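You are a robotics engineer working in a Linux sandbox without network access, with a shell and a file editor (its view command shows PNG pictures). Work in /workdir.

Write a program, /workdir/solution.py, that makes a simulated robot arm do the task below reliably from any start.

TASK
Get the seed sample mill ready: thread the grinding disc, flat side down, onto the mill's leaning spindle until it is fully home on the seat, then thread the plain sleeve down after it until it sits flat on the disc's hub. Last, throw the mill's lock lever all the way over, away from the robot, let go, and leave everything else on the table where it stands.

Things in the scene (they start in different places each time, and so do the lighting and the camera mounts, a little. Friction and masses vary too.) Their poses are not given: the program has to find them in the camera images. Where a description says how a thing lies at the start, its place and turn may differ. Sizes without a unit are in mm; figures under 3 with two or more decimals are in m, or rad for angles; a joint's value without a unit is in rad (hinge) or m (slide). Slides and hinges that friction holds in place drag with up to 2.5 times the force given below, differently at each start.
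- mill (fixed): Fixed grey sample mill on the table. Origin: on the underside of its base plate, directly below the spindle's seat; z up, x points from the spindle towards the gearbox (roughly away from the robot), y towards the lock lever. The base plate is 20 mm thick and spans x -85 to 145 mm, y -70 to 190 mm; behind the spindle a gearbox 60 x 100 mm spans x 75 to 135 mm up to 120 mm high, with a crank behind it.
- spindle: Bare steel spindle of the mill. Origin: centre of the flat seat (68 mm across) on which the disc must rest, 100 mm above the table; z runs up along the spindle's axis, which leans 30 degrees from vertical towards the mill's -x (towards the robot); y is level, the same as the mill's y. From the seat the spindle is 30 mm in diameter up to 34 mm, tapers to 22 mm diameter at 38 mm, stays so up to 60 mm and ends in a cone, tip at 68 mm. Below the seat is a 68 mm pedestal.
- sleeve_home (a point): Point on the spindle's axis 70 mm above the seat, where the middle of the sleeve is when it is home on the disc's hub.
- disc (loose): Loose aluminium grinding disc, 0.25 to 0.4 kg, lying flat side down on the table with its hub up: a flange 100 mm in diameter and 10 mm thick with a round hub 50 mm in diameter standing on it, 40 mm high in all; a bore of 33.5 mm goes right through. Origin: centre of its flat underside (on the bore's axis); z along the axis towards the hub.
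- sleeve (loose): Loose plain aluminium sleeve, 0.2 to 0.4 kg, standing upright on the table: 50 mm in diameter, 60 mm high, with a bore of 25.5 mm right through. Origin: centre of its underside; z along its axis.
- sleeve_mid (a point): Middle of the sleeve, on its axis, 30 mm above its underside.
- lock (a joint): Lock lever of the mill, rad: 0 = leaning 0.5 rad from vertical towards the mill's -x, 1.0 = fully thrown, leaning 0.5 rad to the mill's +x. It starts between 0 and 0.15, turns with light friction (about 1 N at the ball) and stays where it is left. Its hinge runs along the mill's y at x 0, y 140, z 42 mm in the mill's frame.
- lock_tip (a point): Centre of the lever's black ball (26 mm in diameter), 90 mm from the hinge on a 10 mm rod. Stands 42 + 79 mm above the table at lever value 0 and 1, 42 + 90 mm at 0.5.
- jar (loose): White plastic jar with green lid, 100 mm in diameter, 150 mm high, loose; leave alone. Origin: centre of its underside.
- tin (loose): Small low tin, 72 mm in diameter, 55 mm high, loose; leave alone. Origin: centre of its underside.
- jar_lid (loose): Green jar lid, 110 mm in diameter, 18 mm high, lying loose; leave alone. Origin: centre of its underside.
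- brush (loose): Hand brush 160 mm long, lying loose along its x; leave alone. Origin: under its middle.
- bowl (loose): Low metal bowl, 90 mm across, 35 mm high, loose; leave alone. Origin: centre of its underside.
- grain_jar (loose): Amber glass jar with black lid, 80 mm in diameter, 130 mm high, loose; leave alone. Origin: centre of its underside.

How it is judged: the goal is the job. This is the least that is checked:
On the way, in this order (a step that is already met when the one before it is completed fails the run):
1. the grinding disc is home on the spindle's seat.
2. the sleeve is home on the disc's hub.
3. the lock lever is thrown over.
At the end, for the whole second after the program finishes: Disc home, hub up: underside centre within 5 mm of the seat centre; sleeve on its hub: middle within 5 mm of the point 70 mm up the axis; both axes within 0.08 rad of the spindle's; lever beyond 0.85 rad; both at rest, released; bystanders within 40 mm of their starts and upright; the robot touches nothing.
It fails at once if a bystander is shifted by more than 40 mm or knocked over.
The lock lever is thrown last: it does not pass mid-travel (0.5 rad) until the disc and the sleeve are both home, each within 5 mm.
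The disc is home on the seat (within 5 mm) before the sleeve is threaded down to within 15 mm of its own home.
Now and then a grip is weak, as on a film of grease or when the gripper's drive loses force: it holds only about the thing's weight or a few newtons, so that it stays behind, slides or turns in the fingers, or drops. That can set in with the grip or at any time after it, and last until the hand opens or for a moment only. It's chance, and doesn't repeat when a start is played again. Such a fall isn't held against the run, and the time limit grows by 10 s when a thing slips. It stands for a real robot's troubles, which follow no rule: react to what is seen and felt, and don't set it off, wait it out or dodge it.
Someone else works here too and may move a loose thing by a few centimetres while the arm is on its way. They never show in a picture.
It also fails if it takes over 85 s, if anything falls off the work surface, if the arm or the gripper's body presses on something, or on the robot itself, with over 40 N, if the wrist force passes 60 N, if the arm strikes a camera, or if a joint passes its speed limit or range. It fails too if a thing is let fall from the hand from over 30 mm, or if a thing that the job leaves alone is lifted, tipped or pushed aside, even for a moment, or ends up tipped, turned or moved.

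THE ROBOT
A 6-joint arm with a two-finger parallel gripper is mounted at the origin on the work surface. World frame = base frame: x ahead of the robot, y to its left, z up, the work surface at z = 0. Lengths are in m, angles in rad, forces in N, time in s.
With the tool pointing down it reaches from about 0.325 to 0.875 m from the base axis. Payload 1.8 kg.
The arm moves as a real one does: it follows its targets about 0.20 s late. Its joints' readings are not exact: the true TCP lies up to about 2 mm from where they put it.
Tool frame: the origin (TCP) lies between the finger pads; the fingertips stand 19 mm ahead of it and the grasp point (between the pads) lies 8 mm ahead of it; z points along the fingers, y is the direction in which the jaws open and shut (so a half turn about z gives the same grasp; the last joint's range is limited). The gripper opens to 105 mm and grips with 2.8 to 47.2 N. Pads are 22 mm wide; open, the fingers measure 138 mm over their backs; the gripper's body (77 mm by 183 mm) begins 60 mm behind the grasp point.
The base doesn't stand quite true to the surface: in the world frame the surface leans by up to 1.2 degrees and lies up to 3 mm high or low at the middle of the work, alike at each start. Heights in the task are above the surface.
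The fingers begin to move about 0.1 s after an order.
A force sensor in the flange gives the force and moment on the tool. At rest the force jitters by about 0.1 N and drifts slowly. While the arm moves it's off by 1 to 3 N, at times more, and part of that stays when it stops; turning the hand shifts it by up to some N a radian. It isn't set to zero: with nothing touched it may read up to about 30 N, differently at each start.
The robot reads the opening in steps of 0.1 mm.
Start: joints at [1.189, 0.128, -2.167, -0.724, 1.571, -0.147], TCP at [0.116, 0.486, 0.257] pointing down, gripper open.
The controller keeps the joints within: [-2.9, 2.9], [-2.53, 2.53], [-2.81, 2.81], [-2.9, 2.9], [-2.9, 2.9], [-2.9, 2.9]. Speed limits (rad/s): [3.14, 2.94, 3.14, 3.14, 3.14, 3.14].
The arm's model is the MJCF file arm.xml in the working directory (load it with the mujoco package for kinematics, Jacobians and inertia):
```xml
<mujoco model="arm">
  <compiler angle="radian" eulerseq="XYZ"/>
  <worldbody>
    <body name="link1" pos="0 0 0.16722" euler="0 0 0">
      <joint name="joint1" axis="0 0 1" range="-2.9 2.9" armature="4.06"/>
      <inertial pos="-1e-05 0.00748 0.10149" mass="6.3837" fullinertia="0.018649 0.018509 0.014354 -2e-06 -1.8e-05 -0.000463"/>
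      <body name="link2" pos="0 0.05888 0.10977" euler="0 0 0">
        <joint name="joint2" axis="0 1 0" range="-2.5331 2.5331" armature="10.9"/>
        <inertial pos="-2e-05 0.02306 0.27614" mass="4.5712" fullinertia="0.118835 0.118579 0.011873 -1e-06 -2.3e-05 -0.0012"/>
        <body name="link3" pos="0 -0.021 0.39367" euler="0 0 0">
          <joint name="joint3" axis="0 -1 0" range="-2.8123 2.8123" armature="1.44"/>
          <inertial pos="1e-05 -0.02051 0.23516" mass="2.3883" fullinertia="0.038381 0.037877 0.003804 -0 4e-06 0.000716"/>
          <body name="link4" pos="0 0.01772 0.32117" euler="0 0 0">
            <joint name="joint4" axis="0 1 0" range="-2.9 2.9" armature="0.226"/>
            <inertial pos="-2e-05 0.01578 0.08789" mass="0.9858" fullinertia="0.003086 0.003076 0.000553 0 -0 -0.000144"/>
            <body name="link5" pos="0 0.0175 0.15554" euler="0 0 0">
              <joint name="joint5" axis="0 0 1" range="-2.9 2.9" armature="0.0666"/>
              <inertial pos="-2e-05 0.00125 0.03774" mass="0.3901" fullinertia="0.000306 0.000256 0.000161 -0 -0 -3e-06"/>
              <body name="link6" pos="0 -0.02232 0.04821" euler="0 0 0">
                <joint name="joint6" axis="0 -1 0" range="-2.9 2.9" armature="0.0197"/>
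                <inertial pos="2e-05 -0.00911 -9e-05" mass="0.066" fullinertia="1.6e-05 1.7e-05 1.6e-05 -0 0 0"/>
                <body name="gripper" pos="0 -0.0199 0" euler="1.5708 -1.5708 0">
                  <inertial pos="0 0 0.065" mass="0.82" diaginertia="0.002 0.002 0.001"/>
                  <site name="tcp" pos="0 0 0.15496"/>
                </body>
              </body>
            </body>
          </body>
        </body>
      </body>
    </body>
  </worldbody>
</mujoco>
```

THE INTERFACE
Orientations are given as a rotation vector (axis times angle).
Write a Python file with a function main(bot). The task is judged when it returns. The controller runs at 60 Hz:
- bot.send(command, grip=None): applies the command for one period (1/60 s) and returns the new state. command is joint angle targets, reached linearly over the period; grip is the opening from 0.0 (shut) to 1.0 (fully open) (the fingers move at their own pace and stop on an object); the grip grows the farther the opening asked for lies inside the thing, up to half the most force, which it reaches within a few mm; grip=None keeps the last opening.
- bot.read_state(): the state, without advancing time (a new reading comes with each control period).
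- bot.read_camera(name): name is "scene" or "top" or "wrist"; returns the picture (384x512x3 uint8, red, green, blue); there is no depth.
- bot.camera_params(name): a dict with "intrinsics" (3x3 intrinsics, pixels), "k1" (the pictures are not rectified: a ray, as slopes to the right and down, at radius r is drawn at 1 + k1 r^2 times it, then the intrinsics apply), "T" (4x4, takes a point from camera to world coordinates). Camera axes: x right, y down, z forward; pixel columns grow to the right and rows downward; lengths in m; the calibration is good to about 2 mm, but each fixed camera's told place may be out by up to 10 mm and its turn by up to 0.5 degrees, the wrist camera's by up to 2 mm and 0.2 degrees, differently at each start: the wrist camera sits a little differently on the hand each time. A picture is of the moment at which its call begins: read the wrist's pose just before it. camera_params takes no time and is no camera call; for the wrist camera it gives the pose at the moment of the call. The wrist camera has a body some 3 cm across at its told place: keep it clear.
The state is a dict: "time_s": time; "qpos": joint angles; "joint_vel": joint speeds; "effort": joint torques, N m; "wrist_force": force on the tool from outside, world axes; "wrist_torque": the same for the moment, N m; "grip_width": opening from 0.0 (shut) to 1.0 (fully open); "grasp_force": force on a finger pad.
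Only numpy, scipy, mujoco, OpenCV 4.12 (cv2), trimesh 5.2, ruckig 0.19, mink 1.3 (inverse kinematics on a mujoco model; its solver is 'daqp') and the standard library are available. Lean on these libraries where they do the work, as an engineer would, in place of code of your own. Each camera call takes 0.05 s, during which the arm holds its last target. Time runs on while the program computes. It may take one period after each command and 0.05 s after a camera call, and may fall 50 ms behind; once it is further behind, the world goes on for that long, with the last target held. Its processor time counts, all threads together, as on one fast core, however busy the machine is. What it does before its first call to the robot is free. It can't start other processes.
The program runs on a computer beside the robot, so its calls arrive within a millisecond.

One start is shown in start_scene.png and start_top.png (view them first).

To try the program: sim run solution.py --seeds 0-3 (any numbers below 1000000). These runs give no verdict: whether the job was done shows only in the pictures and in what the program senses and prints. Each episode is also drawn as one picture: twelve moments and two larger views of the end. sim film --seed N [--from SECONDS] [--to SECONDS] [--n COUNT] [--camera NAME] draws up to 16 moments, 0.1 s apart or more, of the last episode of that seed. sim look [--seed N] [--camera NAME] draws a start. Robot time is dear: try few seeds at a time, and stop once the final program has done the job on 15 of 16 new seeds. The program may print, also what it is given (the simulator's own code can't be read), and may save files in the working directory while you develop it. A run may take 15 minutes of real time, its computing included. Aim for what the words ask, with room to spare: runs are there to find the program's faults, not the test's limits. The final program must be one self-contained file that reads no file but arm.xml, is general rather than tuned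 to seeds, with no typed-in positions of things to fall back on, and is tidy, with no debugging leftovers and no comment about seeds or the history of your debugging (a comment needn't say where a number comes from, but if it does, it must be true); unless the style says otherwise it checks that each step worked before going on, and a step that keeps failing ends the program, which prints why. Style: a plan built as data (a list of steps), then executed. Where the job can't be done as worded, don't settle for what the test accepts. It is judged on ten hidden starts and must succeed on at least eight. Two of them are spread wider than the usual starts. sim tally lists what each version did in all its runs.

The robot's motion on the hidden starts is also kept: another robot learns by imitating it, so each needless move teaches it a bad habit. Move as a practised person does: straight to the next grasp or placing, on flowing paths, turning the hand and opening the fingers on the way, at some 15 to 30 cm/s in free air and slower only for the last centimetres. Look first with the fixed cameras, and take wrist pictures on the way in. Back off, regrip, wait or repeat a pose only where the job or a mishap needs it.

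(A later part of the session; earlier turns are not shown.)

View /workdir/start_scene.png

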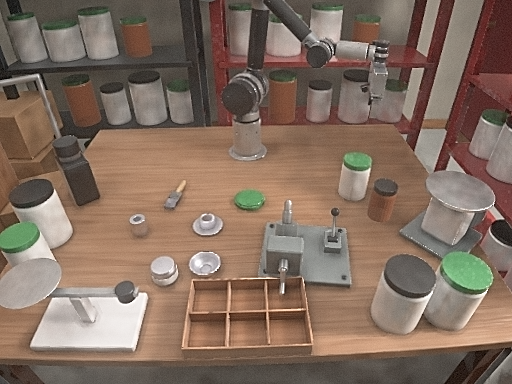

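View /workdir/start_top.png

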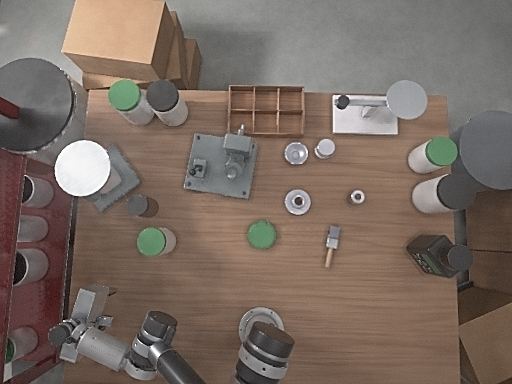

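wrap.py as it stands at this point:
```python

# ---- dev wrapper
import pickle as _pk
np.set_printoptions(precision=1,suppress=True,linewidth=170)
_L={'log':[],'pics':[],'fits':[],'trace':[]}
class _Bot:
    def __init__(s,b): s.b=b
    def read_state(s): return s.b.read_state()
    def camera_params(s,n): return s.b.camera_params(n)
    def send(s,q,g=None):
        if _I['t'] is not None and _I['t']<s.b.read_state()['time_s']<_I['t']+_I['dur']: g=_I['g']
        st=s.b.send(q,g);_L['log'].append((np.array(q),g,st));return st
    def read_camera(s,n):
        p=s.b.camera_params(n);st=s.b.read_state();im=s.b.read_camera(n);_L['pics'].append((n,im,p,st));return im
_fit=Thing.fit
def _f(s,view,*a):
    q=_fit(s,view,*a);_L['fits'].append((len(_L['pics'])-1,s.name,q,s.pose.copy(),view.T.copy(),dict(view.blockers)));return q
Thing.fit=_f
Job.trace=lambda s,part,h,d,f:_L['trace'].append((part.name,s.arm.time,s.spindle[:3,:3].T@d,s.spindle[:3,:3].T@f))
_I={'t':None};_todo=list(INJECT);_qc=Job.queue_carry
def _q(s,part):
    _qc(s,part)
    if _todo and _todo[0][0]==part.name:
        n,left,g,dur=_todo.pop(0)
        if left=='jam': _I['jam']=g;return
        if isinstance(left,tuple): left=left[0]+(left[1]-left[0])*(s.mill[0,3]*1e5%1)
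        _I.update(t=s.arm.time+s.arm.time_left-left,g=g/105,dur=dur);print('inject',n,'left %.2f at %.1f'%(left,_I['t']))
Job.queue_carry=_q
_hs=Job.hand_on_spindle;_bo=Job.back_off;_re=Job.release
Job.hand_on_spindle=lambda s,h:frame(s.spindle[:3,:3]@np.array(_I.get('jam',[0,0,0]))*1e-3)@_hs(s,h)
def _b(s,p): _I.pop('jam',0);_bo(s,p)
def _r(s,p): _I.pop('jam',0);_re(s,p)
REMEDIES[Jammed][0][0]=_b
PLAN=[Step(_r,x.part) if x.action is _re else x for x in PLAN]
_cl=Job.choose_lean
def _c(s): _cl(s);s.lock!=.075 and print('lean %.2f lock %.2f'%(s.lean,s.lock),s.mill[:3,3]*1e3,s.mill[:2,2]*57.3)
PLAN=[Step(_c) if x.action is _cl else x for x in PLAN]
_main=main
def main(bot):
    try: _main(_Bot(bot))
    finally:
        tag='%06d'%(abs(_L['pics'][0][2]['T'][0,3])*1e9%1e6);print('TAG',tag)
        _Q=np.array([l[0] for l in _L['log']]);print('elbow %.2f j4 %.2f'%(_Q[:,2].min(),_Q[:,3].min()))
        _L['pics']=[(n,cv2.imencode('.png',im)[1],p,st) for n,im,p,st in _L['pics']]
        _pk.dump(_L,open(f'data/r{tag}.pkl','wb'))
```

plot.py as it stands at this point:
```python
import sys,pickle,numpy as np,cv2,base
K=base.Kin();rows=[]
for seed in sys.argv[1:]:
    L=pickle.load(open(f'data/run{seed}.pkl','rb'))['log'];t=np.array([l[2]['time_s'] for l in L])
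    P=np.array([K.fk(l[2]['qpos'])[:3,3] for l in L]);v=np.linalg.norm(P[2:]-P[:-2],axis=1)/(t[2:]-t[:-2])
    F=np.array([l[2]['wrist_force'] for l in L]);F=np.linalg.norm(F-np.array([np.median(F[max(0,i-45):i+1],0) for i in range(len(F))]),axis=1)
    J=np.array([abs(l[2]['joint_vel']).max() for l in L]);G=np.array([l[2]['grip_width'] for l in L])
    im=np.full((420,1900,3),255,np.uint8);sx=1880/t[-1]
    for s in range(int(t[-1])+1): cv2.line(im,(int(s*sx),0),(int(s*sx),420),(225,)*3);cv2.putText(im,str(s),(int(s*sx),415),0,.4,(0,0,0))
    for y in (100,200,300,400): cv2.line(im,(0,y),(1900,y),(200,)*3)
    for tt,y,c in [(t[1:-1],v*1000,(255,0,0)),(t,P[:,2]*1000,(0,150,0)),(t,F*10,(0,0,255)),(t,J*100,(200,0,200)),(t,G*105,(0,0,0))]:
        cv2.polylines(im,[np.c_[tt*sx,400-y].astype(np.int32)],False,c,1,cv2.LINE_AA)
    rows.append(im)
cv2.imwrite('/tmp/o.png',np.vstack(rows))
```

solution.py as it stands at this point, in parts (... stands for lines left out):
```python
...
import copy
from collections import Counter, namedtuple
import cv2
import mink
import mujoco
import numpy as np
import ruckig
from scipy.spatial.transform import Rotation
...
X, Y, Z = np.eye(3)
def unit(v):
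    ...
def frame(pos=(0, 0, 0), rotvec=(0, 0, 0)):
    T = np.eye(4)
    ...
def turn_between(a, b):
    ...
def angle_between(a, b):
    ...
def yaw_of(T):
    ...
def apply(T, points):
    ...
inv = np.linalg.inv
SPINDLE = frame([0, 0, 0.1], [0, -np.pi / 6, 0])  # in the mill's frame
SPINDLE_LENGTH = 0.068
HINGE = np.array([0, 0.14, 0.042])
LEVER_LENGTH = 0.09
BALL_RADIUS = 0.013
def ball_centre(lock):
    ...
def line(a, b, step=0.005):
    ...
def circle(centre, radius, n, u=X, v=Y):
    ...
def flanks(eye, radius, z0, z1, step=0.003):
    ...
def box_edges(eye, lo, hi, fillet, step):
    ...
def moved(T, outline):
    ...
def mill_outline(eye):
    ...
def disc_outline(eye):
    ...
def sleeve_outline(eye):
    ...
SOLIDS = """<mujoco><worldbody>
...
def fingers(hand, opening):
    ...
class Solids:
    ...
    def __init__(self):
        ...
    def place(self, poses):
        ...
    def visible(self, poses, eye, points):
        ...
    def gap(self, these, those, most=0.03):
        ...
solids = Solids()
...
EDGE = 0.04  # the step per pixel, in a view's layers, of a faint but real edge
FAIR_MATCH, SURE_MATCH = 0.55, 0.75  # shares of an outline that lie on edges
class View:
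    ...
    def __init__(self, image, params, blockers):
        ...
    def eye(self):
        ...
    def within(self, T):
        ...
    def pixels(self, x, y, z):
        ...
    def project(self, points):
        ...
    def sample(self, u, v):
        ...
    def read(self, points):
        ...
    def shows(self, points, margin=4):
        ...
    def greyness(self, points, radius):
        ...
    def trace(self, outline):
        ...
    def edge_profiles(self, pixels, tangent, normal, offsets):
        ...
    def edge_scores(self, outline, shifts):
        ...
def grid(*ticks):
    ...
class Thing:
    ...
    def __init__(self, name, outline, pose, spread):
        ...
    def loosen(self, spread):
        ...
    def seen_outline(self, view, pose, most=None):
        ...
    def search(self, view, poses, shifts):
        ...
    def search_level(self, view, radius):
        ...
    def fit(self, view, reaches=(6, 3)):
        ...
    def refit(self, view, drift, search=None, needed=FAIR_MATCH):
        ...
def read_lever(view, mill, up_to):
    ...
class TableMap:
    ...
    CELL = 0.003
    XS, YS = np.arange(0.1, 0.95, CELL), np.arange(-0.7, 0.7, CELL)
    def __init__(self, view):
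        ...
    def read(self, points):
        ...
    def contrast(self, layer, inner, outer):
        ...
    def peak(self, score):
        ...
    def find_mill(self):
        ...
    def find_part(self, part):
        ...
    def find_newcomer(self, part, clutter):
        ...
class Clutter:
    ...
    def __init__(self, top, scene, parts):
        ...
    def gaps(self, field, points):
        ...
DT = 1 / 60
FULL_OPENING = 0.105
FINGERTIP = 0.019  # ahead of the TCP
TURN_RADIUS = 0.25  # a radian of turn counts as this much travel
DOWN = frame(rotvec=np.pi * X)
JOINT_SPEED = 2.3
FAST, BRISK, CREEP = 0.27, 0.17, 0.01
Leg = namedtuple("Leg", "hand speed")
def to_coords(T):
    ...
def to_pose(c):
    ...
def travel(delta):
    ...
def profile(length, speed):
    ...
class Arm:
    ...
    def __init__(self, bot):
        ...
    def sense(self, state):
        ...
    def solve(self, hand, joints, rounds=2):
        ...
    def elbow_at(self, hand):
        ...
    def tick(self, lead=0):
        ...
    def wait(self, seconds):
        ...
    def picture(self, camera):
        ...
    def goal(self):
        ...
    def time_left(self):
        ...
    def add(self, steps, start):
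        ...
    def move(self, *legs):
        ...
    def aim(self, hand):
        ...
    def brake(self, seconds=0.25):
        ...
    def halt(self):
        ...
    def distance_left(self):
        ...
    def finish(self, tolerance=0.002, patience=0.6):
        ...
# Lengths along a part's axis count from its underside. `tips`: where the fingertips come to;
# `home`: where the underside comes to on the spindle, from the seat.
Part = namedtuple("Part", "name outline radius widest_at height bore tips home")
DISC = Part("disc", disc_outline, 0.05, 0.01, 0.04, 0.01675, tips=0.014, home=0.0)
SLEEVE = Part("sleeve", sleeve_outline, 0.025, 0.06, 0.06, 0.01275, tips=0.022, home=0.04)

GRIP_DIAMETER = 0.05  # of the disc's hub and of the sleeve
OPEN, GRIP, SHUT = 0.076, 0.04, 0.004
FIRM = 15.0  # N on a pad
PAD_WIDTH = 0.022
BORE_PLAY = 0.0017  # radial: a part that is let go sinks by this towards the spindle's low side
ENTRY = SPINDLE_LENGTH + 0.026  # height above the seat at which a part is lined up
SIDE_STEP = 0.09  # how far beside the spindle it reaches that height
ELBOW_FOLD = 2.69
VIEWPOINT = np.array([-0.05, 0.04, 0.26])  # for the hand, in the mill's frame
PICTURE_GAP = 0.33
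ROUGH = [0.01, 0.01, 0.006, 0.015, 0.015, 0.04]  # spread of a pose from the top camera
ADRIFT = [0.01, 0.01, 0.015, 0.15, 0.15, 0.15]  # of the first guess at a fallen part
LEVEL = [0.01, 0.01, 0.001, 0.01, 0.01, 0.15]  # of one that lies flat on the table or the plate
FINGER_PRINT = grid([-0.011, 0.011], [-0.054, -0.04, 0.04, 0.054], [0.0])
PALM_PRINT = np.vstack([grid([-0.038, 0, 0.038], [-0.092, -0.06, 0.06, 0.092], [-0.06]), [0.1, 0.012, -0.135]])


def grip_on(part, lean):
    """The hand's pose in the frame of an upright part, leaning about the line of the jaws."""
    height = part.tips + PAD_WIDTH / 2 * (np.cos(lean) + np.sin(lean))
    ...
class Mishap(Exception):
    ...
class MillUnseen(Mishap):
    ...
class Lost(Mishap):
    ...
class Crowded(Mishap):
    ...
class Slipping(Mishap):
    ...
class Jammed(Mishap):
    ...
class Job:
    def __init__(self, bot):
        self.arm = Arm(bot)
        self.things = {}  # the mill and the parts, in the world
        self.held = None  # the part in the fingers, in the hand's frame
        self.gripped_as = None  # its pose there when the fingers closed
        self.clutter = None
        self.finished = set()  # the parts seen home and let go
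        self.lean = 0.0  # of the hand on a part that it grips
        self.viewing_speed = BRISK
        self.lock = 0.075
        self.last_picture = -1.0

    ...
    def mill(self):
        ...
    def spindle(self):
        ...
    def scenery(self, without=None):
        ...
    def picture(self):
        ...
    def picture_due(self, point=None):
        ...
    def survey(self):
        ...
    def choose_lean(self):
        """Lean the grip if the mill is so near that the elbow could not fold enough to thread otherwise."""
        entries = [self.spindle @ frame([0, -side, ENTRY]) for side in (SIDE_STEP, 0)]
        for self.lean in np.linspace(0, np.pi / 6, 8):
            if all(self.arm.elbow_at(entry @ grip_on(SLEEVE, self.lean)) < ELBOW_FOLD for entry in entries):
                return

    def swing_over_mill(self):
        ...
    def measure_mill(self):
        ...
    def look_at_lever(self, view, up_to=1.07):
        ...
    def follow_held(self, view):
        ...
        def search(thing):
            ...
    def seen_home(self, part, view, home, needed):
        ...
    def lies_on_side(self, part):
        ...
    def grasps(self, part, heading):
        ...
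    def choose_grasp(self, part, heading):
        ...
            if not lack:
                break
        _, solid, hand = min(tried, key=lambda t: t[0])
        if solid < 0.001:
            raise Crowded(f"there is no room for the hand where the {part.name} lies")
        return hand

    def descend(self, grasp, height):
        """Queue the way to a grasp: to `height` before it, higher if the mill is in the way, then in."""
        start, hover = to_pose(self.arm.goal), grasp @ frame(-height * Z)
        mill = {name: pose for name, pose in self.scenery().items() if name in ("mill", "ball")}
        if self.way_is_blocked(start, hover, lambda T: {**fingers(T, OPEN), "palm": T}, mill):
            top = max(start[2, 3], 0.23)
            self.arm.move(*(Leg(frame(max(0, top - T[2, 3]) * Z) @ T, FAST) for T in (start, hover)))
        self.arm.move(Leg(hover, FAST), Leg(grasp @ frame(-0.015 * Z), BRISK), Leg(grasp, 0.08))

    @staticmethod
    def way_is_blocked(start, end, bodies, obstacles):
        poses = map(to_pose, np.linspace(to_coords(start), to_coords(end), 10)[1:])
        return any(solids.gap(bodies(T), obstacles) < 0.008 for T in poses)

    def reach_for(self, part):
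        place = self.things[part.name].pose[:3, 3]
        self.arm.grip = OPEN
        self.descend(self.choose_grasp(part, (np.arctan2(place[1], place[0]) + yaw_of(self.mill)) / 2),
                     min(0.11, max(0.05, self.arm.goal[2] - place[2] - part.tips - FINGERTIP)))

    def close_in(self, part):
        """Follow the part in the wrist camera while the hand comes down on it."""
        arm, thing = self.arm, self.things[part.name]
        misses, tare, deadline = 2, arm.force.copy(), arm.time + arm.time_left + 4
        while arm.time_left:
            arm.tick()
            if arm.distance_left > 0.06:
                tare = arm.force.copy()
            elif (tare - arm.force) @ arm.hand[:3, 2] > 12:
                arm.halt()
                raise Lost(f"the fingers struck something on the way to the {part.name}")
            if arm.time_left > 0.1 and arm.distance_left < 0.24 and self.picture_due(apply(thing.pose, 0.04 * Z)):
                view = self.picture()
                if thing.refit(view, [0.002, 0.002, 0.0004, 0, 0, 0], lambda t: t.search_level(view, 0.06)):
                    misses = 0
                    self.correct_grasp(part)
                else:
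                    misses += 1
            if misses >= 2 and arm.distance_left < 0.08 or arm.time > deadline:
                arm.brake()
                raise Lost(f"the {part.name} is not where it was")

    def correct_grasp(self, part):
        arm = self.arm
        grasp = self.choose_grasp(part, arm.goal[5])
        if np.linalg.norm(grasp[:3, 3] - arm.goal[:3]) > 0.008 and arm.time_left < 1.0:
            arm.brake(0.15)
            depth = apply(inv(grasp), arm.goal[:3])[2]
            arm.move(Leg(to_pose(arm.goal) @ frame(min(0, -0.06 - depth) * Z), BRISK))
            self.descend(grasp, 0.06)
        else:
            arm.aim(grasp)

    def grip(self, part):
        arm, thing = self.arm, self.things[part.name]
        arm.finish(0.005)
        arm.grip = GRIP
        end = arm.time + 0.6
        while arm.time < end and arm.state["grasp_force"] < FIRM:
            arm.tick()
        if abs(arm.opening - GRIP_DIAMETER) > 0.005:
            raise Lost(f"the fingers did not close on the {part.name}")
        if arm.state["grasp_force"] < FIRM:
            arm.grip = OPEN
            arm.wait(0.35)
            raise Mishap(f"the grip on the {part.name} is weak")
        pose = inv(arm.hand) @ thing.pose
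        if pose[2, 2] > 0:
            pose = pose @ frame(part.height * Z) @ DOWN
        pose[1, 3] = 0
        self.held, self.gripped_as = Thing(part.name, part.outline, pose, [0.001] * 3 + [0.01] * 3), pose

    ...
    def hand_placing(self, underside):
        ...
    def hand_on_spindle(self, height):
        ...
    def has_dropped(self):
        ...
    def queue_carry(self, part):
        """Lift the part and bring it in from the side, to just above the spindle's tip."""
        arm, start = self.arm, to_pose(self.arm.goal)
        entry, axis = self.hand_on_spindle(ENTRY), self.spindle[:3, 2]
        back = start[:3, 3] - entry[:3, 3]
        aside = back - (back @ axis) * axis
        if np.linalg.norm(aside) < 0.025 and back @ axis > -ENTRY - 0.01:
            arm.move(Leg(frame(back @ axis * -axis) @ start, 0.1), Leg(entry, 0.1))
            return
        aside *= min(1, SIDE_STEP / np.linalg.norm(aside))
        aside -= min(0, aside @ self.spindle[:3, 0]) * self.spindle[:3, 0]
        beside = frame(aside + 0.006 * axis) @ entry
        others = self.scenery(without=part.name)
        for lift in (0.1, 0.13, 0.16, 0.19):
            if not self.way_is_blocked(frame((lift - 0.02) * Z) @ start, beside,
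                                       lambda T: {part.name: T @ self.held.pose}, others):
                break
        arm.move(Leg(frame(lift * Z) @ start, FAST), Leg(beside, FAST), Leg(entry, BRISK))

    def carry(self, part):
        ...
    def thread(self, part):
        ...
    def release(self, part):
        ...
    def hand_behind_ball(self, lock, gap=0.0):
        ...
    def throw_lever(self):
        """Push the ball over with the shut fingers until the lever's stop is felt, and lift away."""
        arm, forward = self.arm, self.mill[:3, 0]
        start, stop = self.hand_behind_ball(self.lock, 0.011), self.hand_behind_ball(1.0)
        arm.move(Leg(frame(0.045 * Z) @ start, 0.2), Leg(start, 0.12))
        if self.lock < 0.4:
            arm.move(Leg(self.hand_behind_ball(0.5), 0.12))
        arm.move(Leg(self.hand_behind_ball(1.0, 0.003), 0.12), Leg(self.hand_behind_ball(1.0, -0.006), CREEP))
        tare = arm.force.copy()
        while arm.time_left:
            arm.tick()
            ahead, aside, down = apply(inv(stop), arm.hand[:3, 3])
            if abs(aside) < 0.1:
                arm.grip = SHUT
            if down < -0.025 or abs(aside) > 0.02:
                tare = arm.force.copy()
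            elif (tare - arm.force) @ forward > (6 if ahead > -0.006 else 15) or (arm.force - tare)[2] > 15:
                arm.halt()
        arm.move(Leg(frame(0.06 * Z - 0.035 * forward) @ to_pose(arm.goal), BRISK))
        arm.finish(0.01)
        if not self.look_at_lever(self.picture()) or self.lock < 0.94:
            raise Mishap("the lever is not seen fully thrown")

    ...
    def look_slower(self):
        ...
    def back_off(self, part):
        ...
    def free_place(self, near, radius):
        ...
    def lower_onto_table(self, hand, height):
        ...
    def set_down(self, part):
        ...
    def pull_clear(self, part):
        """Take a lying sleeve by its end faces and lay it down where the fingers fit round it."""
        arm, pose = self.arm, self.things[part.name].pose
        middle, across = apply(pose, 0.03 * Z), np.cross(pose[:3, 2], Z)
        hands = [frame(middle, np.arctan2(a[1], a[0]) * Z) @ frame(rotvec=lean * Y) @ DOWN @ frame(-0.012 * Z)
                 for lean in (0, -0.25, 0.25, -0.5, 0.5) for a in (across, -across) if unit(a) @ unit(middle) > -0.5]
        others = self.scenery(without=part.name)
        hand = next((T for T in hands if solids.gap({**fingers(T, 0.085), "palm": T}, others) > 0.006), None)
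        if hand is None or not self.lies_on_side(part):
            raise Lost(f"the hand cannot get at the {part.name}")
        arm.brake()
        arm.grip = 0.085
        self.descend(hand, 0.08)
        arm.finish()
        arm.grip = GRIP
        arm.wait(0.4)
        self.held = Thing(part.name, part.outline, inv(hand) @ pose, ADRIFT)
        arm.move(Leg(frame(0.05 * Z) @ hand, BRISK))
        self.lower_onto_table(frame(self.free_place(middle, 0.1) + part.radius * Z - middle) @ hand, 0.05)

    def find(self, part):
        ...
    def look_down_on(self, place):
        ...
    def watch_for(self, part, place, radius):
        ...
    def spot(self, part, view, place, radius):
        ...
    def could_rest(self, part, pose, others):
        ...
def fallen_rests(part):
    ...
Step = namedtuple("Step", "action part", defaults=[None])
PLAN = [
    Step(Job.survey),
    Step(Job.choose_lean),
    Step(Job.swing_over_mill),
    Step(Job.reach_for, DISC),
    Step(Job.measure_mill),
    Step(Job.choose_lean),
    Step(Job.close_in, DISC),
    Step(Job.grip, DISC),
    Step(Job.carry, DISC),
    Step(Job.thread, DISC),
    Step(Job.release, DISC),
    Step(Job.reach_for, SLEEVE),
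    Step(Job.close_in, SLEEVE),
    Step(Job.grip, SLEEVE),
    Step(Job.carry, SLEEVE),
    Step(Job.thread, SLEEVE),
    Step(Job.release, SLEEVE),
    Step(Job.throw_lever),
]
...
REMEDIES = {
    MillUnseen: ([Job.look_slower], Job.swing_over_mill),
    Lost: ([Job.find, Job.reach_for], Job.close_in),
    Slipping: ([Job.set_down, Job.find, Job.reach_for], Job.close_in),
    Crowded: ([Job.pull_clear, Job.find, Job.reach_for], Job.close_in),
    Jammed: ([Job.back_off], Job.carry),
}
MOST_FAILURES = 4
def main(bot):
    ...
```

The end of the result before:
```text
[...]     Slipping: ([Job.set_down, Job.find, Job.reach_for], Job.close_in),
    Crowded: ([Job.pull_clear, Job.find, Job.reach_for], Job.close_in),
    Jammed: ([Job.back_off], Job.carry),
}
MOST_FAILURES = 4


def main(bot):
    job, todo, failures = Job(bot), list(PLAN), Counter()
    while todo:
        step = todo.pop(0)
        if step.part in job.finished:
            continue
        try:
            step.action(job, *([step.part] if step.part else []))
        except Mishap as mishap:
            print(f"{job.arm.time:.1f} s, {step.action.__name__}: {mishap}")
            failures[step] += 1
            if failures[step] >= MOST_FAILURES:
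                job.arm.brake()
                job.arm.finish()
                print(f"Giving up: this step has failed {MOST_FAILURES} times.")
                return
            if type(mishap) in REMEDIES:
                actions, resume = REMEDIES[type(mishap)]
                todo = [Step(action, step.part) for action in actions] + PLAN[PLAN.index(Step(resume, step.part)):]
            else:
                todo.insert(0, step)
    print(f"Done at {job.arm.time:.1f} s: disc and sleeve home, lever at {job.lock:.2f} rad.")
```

```bash
cd /workdir; python - <<'E'
s=open('p3.py').read()
s=s.replace("        self.lock = 0.075\n","        self.lock = 0.0  # the lever's angle; at its near stop until seen\n")
s=s.replace('''        for self.lean in np.linspace(0, np.pi / 6, 8):
            if all(self.arm.elbow_at(entry @ grip_on(SLEEVE, self.lean)) < ELBOW_FOLD for entry in entries):
                return
''','''        for lean in np.linspace(0, np.pi / 6, 8):
            if all(self.arm.elbow_at(entry @ grip_on(SLEEVE, lean)) < ELBOW_FOLD for entry in entries):
                break
        self.lean = lean
''')
s=s.replace("def descend(self, grasp, height):","def descend(self, part, grasp, height):").replace('''        mill = {name: pose for name, pose in self.scenery().items() if name in ("mill", "ball")}
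''','''        others = self.scenery(without=part.name)
''').replace('"palm": T}, mill):','"palm": T}, others):')
s=s.replace('''        self.descend(self.choose_grasp(part, (np.arctan2(place[1], place[0]) + yaw_of(self.mill)) / 2),
                     min(0.11, max(0.05, self.arm.goal[2] - place[2] - part.tips - FINGERTIP)))''','''        grasp = self.choose_grasp(part, (np.arctan2(place[1], place[0]) + yaw_of(self.mill)) / 2)
        self.descend(part, grasp, np.clip(self.arm.goal[2] - grasp[2, 3], 0.05, 0.11))''')
s=s.replace("self.descend(grasp, 0.06)","self.descend(part, grasp, 0.06)").replace("self.descend(hand, 0.08)","self.descend(part, hand, 0.08)")
s=s.replace('''        tare = arm.force.copy()
        while arm.time_left:
            arm.tick()
            ahead,''','''        tare, stopped = arm.force.copy(), False
        while arm.time_left:
            arm.tick()
            ahead,''').replace('''(arm.force - tare)[2] > 15:
                arm.halt()
''','''(arm.force - tare)[2] > 15:
                arm.halt()
                stopped = ahead > -0.006
''').replace("self.lock < 0.94:","self.lock < (0.92 if stopped else 0.97):")
s=s.replace("ELBOW_FOLD = 2.69","ELBOW_FOLD = 2.69  # the most that a planned pose may ask of joint 3").replace("PICTURE_GAP = 0.33","PICTURE_GAP = 0.33  # s between wrist pictures").replace("OPEN, GRIP, SHUT = 0.076, 0.04, 0.004","OPEN, GRIP, SHUT = 0.076, 0.04, 0.004  # openings asked of the gripper")
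s=s.replace("FINGER_PRINT =","# Points on the open fingers, and on the gripper's body and camera, in the hand's frame.\nFINGER_PRINT =")
s=s.replace('''    def correct_grasp(self, part):
''','''    def correct_grasp(self, part):
        """Bend the way to where the part now is; if it has moved at the last moment, come in from above."""
''').replace('''    def grip(self, part):
''','''    def grip(self, part):
        """Close on the part and check the opening and the force."""
''').replace('''    def reach_for(self, part):
''','''    def reach_for(self, part):
        """Queue the way to the part, opening and turning the hand on the way."""
''')
open('p3.py','w').write(s)
w=open('wrap.py').read()
w=w[:w.index("Job.trace=")]+w[w.index("_I={'t':None}"):]
w=w.replace("s.lock!=.075 and","s.arm.time>1 and")
open('wrap.py','w').write(w)
E
cat p1.py p2.py p3.py > solution.py
cat > clear.py <<'E'
import pickle,sys,base
exec(open('solution.py').read());K=base.Kin()
for seed in sys.argv[1:]:
    L=pickle.load(open(f'data/run{seed}.pkl','rb'));M=[f[3] for f in L['fits'] if f[1]=='mill' and f[2]>.55][-1];S=M@SPINDLE
    log=L['log'];g=np.array([l[1]*105 for l in log]);t=np.array([l[2]['time_s'] for l in log])
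    rel=[i for i in range(1,len(g)) if g[i]>70 and g[i-1]<45];cl=[i for i in range(1,len(g)) if abs(g[i]-40)<1 and g[i-1]>70];out=[]
    def scan(i0,i1,mine,oth):
        r=[]
        for i in range(i0,min(i1,len(log)),2):
            H=K.fk(log[i][2]['qpos']);r.append((solids.gap(mine(H,log[i][2]['grip_width']*.105),oth,.1),t[i]-t[i0]))
        return '%.0fmm@%.1f'%(min(r)[0]*1e3,min(r)[1])
    hand=lambda H,w:{**fingers(H,w),'palm':H}
    print(seed,'to disc',scan(0,cl[0],hand,{'mill':M}),'to sleeve',scan(rel[0]+40,cl[-1],hand,{'mill':M,'disc':S}),'to lever',scan(rel[-1]+45,10**6,hand,{'mill':M,'disc':S,'sleeve':S@frame(.04*Z)}),
      'carry',scan(cl[0],rel[0]-150,lambda H,w:{'disc':H@[f[3] for f in L['fits'] if f[1]=='disc' and abs(f[3][0,3])<.05][0]},{'mill':M}))
E
python clear.py 1 2 3 4 6 7 30 35
```

```text
1 to disc 74mm@3.0 to sleeve 14mm@0.0 to lever 0mm@2.0 carry 34mm@2.7
2 to disc 68mm@3.2 to sleeve 4mm@0.6 to lever 0mm@2.1 carry 31mm@3.3
3 to disc 70mm@2.9 to sleeve 15mm@0.6 to lever 0mm@2.0 carry 28mm@3.1
4 to disc 83mm@3.0 to sleeve 11mm@0.0 to lever 0mm@1.8 carry 31mm@3.1
6 to disc 51mm@3.0 to sleeve 14mm@0.0 to lever 0mm@2.2 carry 0mm@2.4
7 to disc 77mm@2.7 to sleeve 7mm@0.6 to lever 0mm@1.6 carry 0mm@3.1
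30 to disc 68mm@3.1 to sleeve 13mm@0.0 to lever 0mm@2.1 carry 29mm@2.8
35 to disc 78mm@3.7 to sleeve -1mm@6.8 to lever 0mm@1.4 carry 100mm@0.0
```

```bash
cd /workdir; python - <<'E'
import pickle,sys,base
exec(open('solution.py').read());K=base.Kin();print(mujoco.__version__)
for seed,mode in ((3,0),(2,1)):
    L=pickle.load(open(f'data/run{seed}.pkl','rb'));M=[f[3] for f in L['fits'] if f[1]=='mill' and f[2]>.55][-1];S=M@SPINDLE
    log=L['log'];g=np.array([l[1]*105 for l in log]);rel=[i for i in range(1,len(g)) if g[i]>70 and g[i-1]<45]
    i0=rel[-1] if mode==0 else rel[0]
    for i in range(i0+30,min(len(log),i0+(250 if mode==0 else 110)),6):
        H=K.fk(log[i][2]['qpos']);f=fingers(H,log[i][2]['grip_width']*.105)
        print(i-i0,(apply(inv(M),H[:3,3])*1e3).round(),*['%3.0f'%(1e3*solids.gap(a,b,m)) for m in (.03,.1) for a in (f,{'palm':H}) for b in ({'mill':M},{'sleeve':S@frame(.04*Z)} if mode==0 else {'disc':S})])
E
```

```text
3.10.0
30 [-46.   0. 178.]  27  12  30  30  27  12  78  43
36 [-52.   0. 190.]  30  13  30  30  33  13  91  56
42 [-59.   1. 203.]  30  12  30  30  43  12 100  71
48 [-64.   3. 214.]  30  15  30  30  53  15 100  83
54 [-70.  10. 218.]  30  19  30  30  56  19 100  89
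60 [-74.  22. 215.]  30  17  30  30  52  17 100  87
66 [-74.  40. 210.]  30  12  30  30  47  12 100  79
72 [-74.  62. 204.]  30   6  30  30  41   6 100  71
78 [-73.  85. 198.]  30  13  30  30  43  13  98  61
84 [-73. 106. 191.]  30  30  30  30  64  42  90  53
90 [-74. 122. 187.]  30  30  30  30  86  67  87  50
96 [-73. 132. 185.]  30  30  30  30 100  87  86  50
102 [-73. 137. 176.]  30  30  30  30 100  94  80  44
108 [-74. 138. 162.]  30  30  30  30 100  96  69  35
114 [-72. 139. 152.]  30  30  30  29  96  97  61  29
120 [-71. 140. 143.]  30  30  30  26  87  97  54  26
126 [-66. 141. 138.]  30  30  30  27  81  98  52  27
132 [-54. 143. 141.]  30  30  30  29  81 100  56  29
138 [-42. 143. 143.]  30  30  30  29  82 100  57  29
144 [-31. 142. 144.]  30  30  30  29  83  99  57  29
150 [-21. 142. 143.]  30  30  30  28  82  98  56  28
156 [-10. 141. 140.]  30  30  30  26  79  98  53  26
162 [  0. 140. 137.]  30  30  30  26  76  97  51  26
168 [  8. 140. 134.]  30  30  30  27  73  98  48  27
174 [ 12. 140. 132.]  30  30  30  28  71  98  48  28
180 [ 14. 140. 132.]  30  30  30  29   0  99  48  29
186 [ 16. 140. 133.]  30  30  30  30  72  99  48  30
192 [ 18. 140. 133.]  30  30  30  30   0 100  49  31
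198 [ 19. 140. 133.]  30  30  30  30  72 100  49  31
204 [ 20. 140. 133.]  30  30  30  30  72 100  49  32
210 [ 20. 140. 132.]  30  30  30  30   0 100  49  32
216 [ 20. 140. 132.]  30  30  30  30  71 100  49  32
222 [ 20. 140. 133.]  30  30  30  30  72 100  49  32
228 [ 19. 140. 138.]  30  30  30  30  77 100  52  32
234 [ 13. 138. 149.]  30  30  30  30  88  97  58  31
240 [  7. 137. 164.]  30  30  30  30  95  95  68  35
246 [  1. 137. 177.]  30  30  30  30 100  95  80  45
30 [-21.  -1. 138.]  22  12  30  30   0  12  31  56
36 [-27.  -3. 151.]  20  10  30  30  20  10  45  70
42 [-34.  -3. 165.]  23  17  30  30  23  17  61  86
48 [-44.  -4. 186.]  26  30  30  30  26  38  84 100
54 [-49.  -6. 193.]  30  30  30  30  30  47  93 100
60 [-50. -15. 195.]  26  30  30  30  26  48  95 100
66 [-47. -41. 187.]  14  30  30  30  14  39  86 100
72 [-41. -64. 179.]   4  29  30  30   4  29  76  97
78 [-34. -88. 173.]  23  22  30  30  23  22  67  87
84 [ -25. -123.  164.]  30  30  30  30  55  41  61  76
90 [ -20. -141.  158.]  30  30  30  30  66  47  66  76
96 [ -16. -155.  154.]  30  30  30  30  75  56  72  78
102 [ -14. -164.  137.]  30  30  30  30  78  60  71  71
108 [ -13. -166.  120.]  30  30  30  30  77  61  67  60
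```

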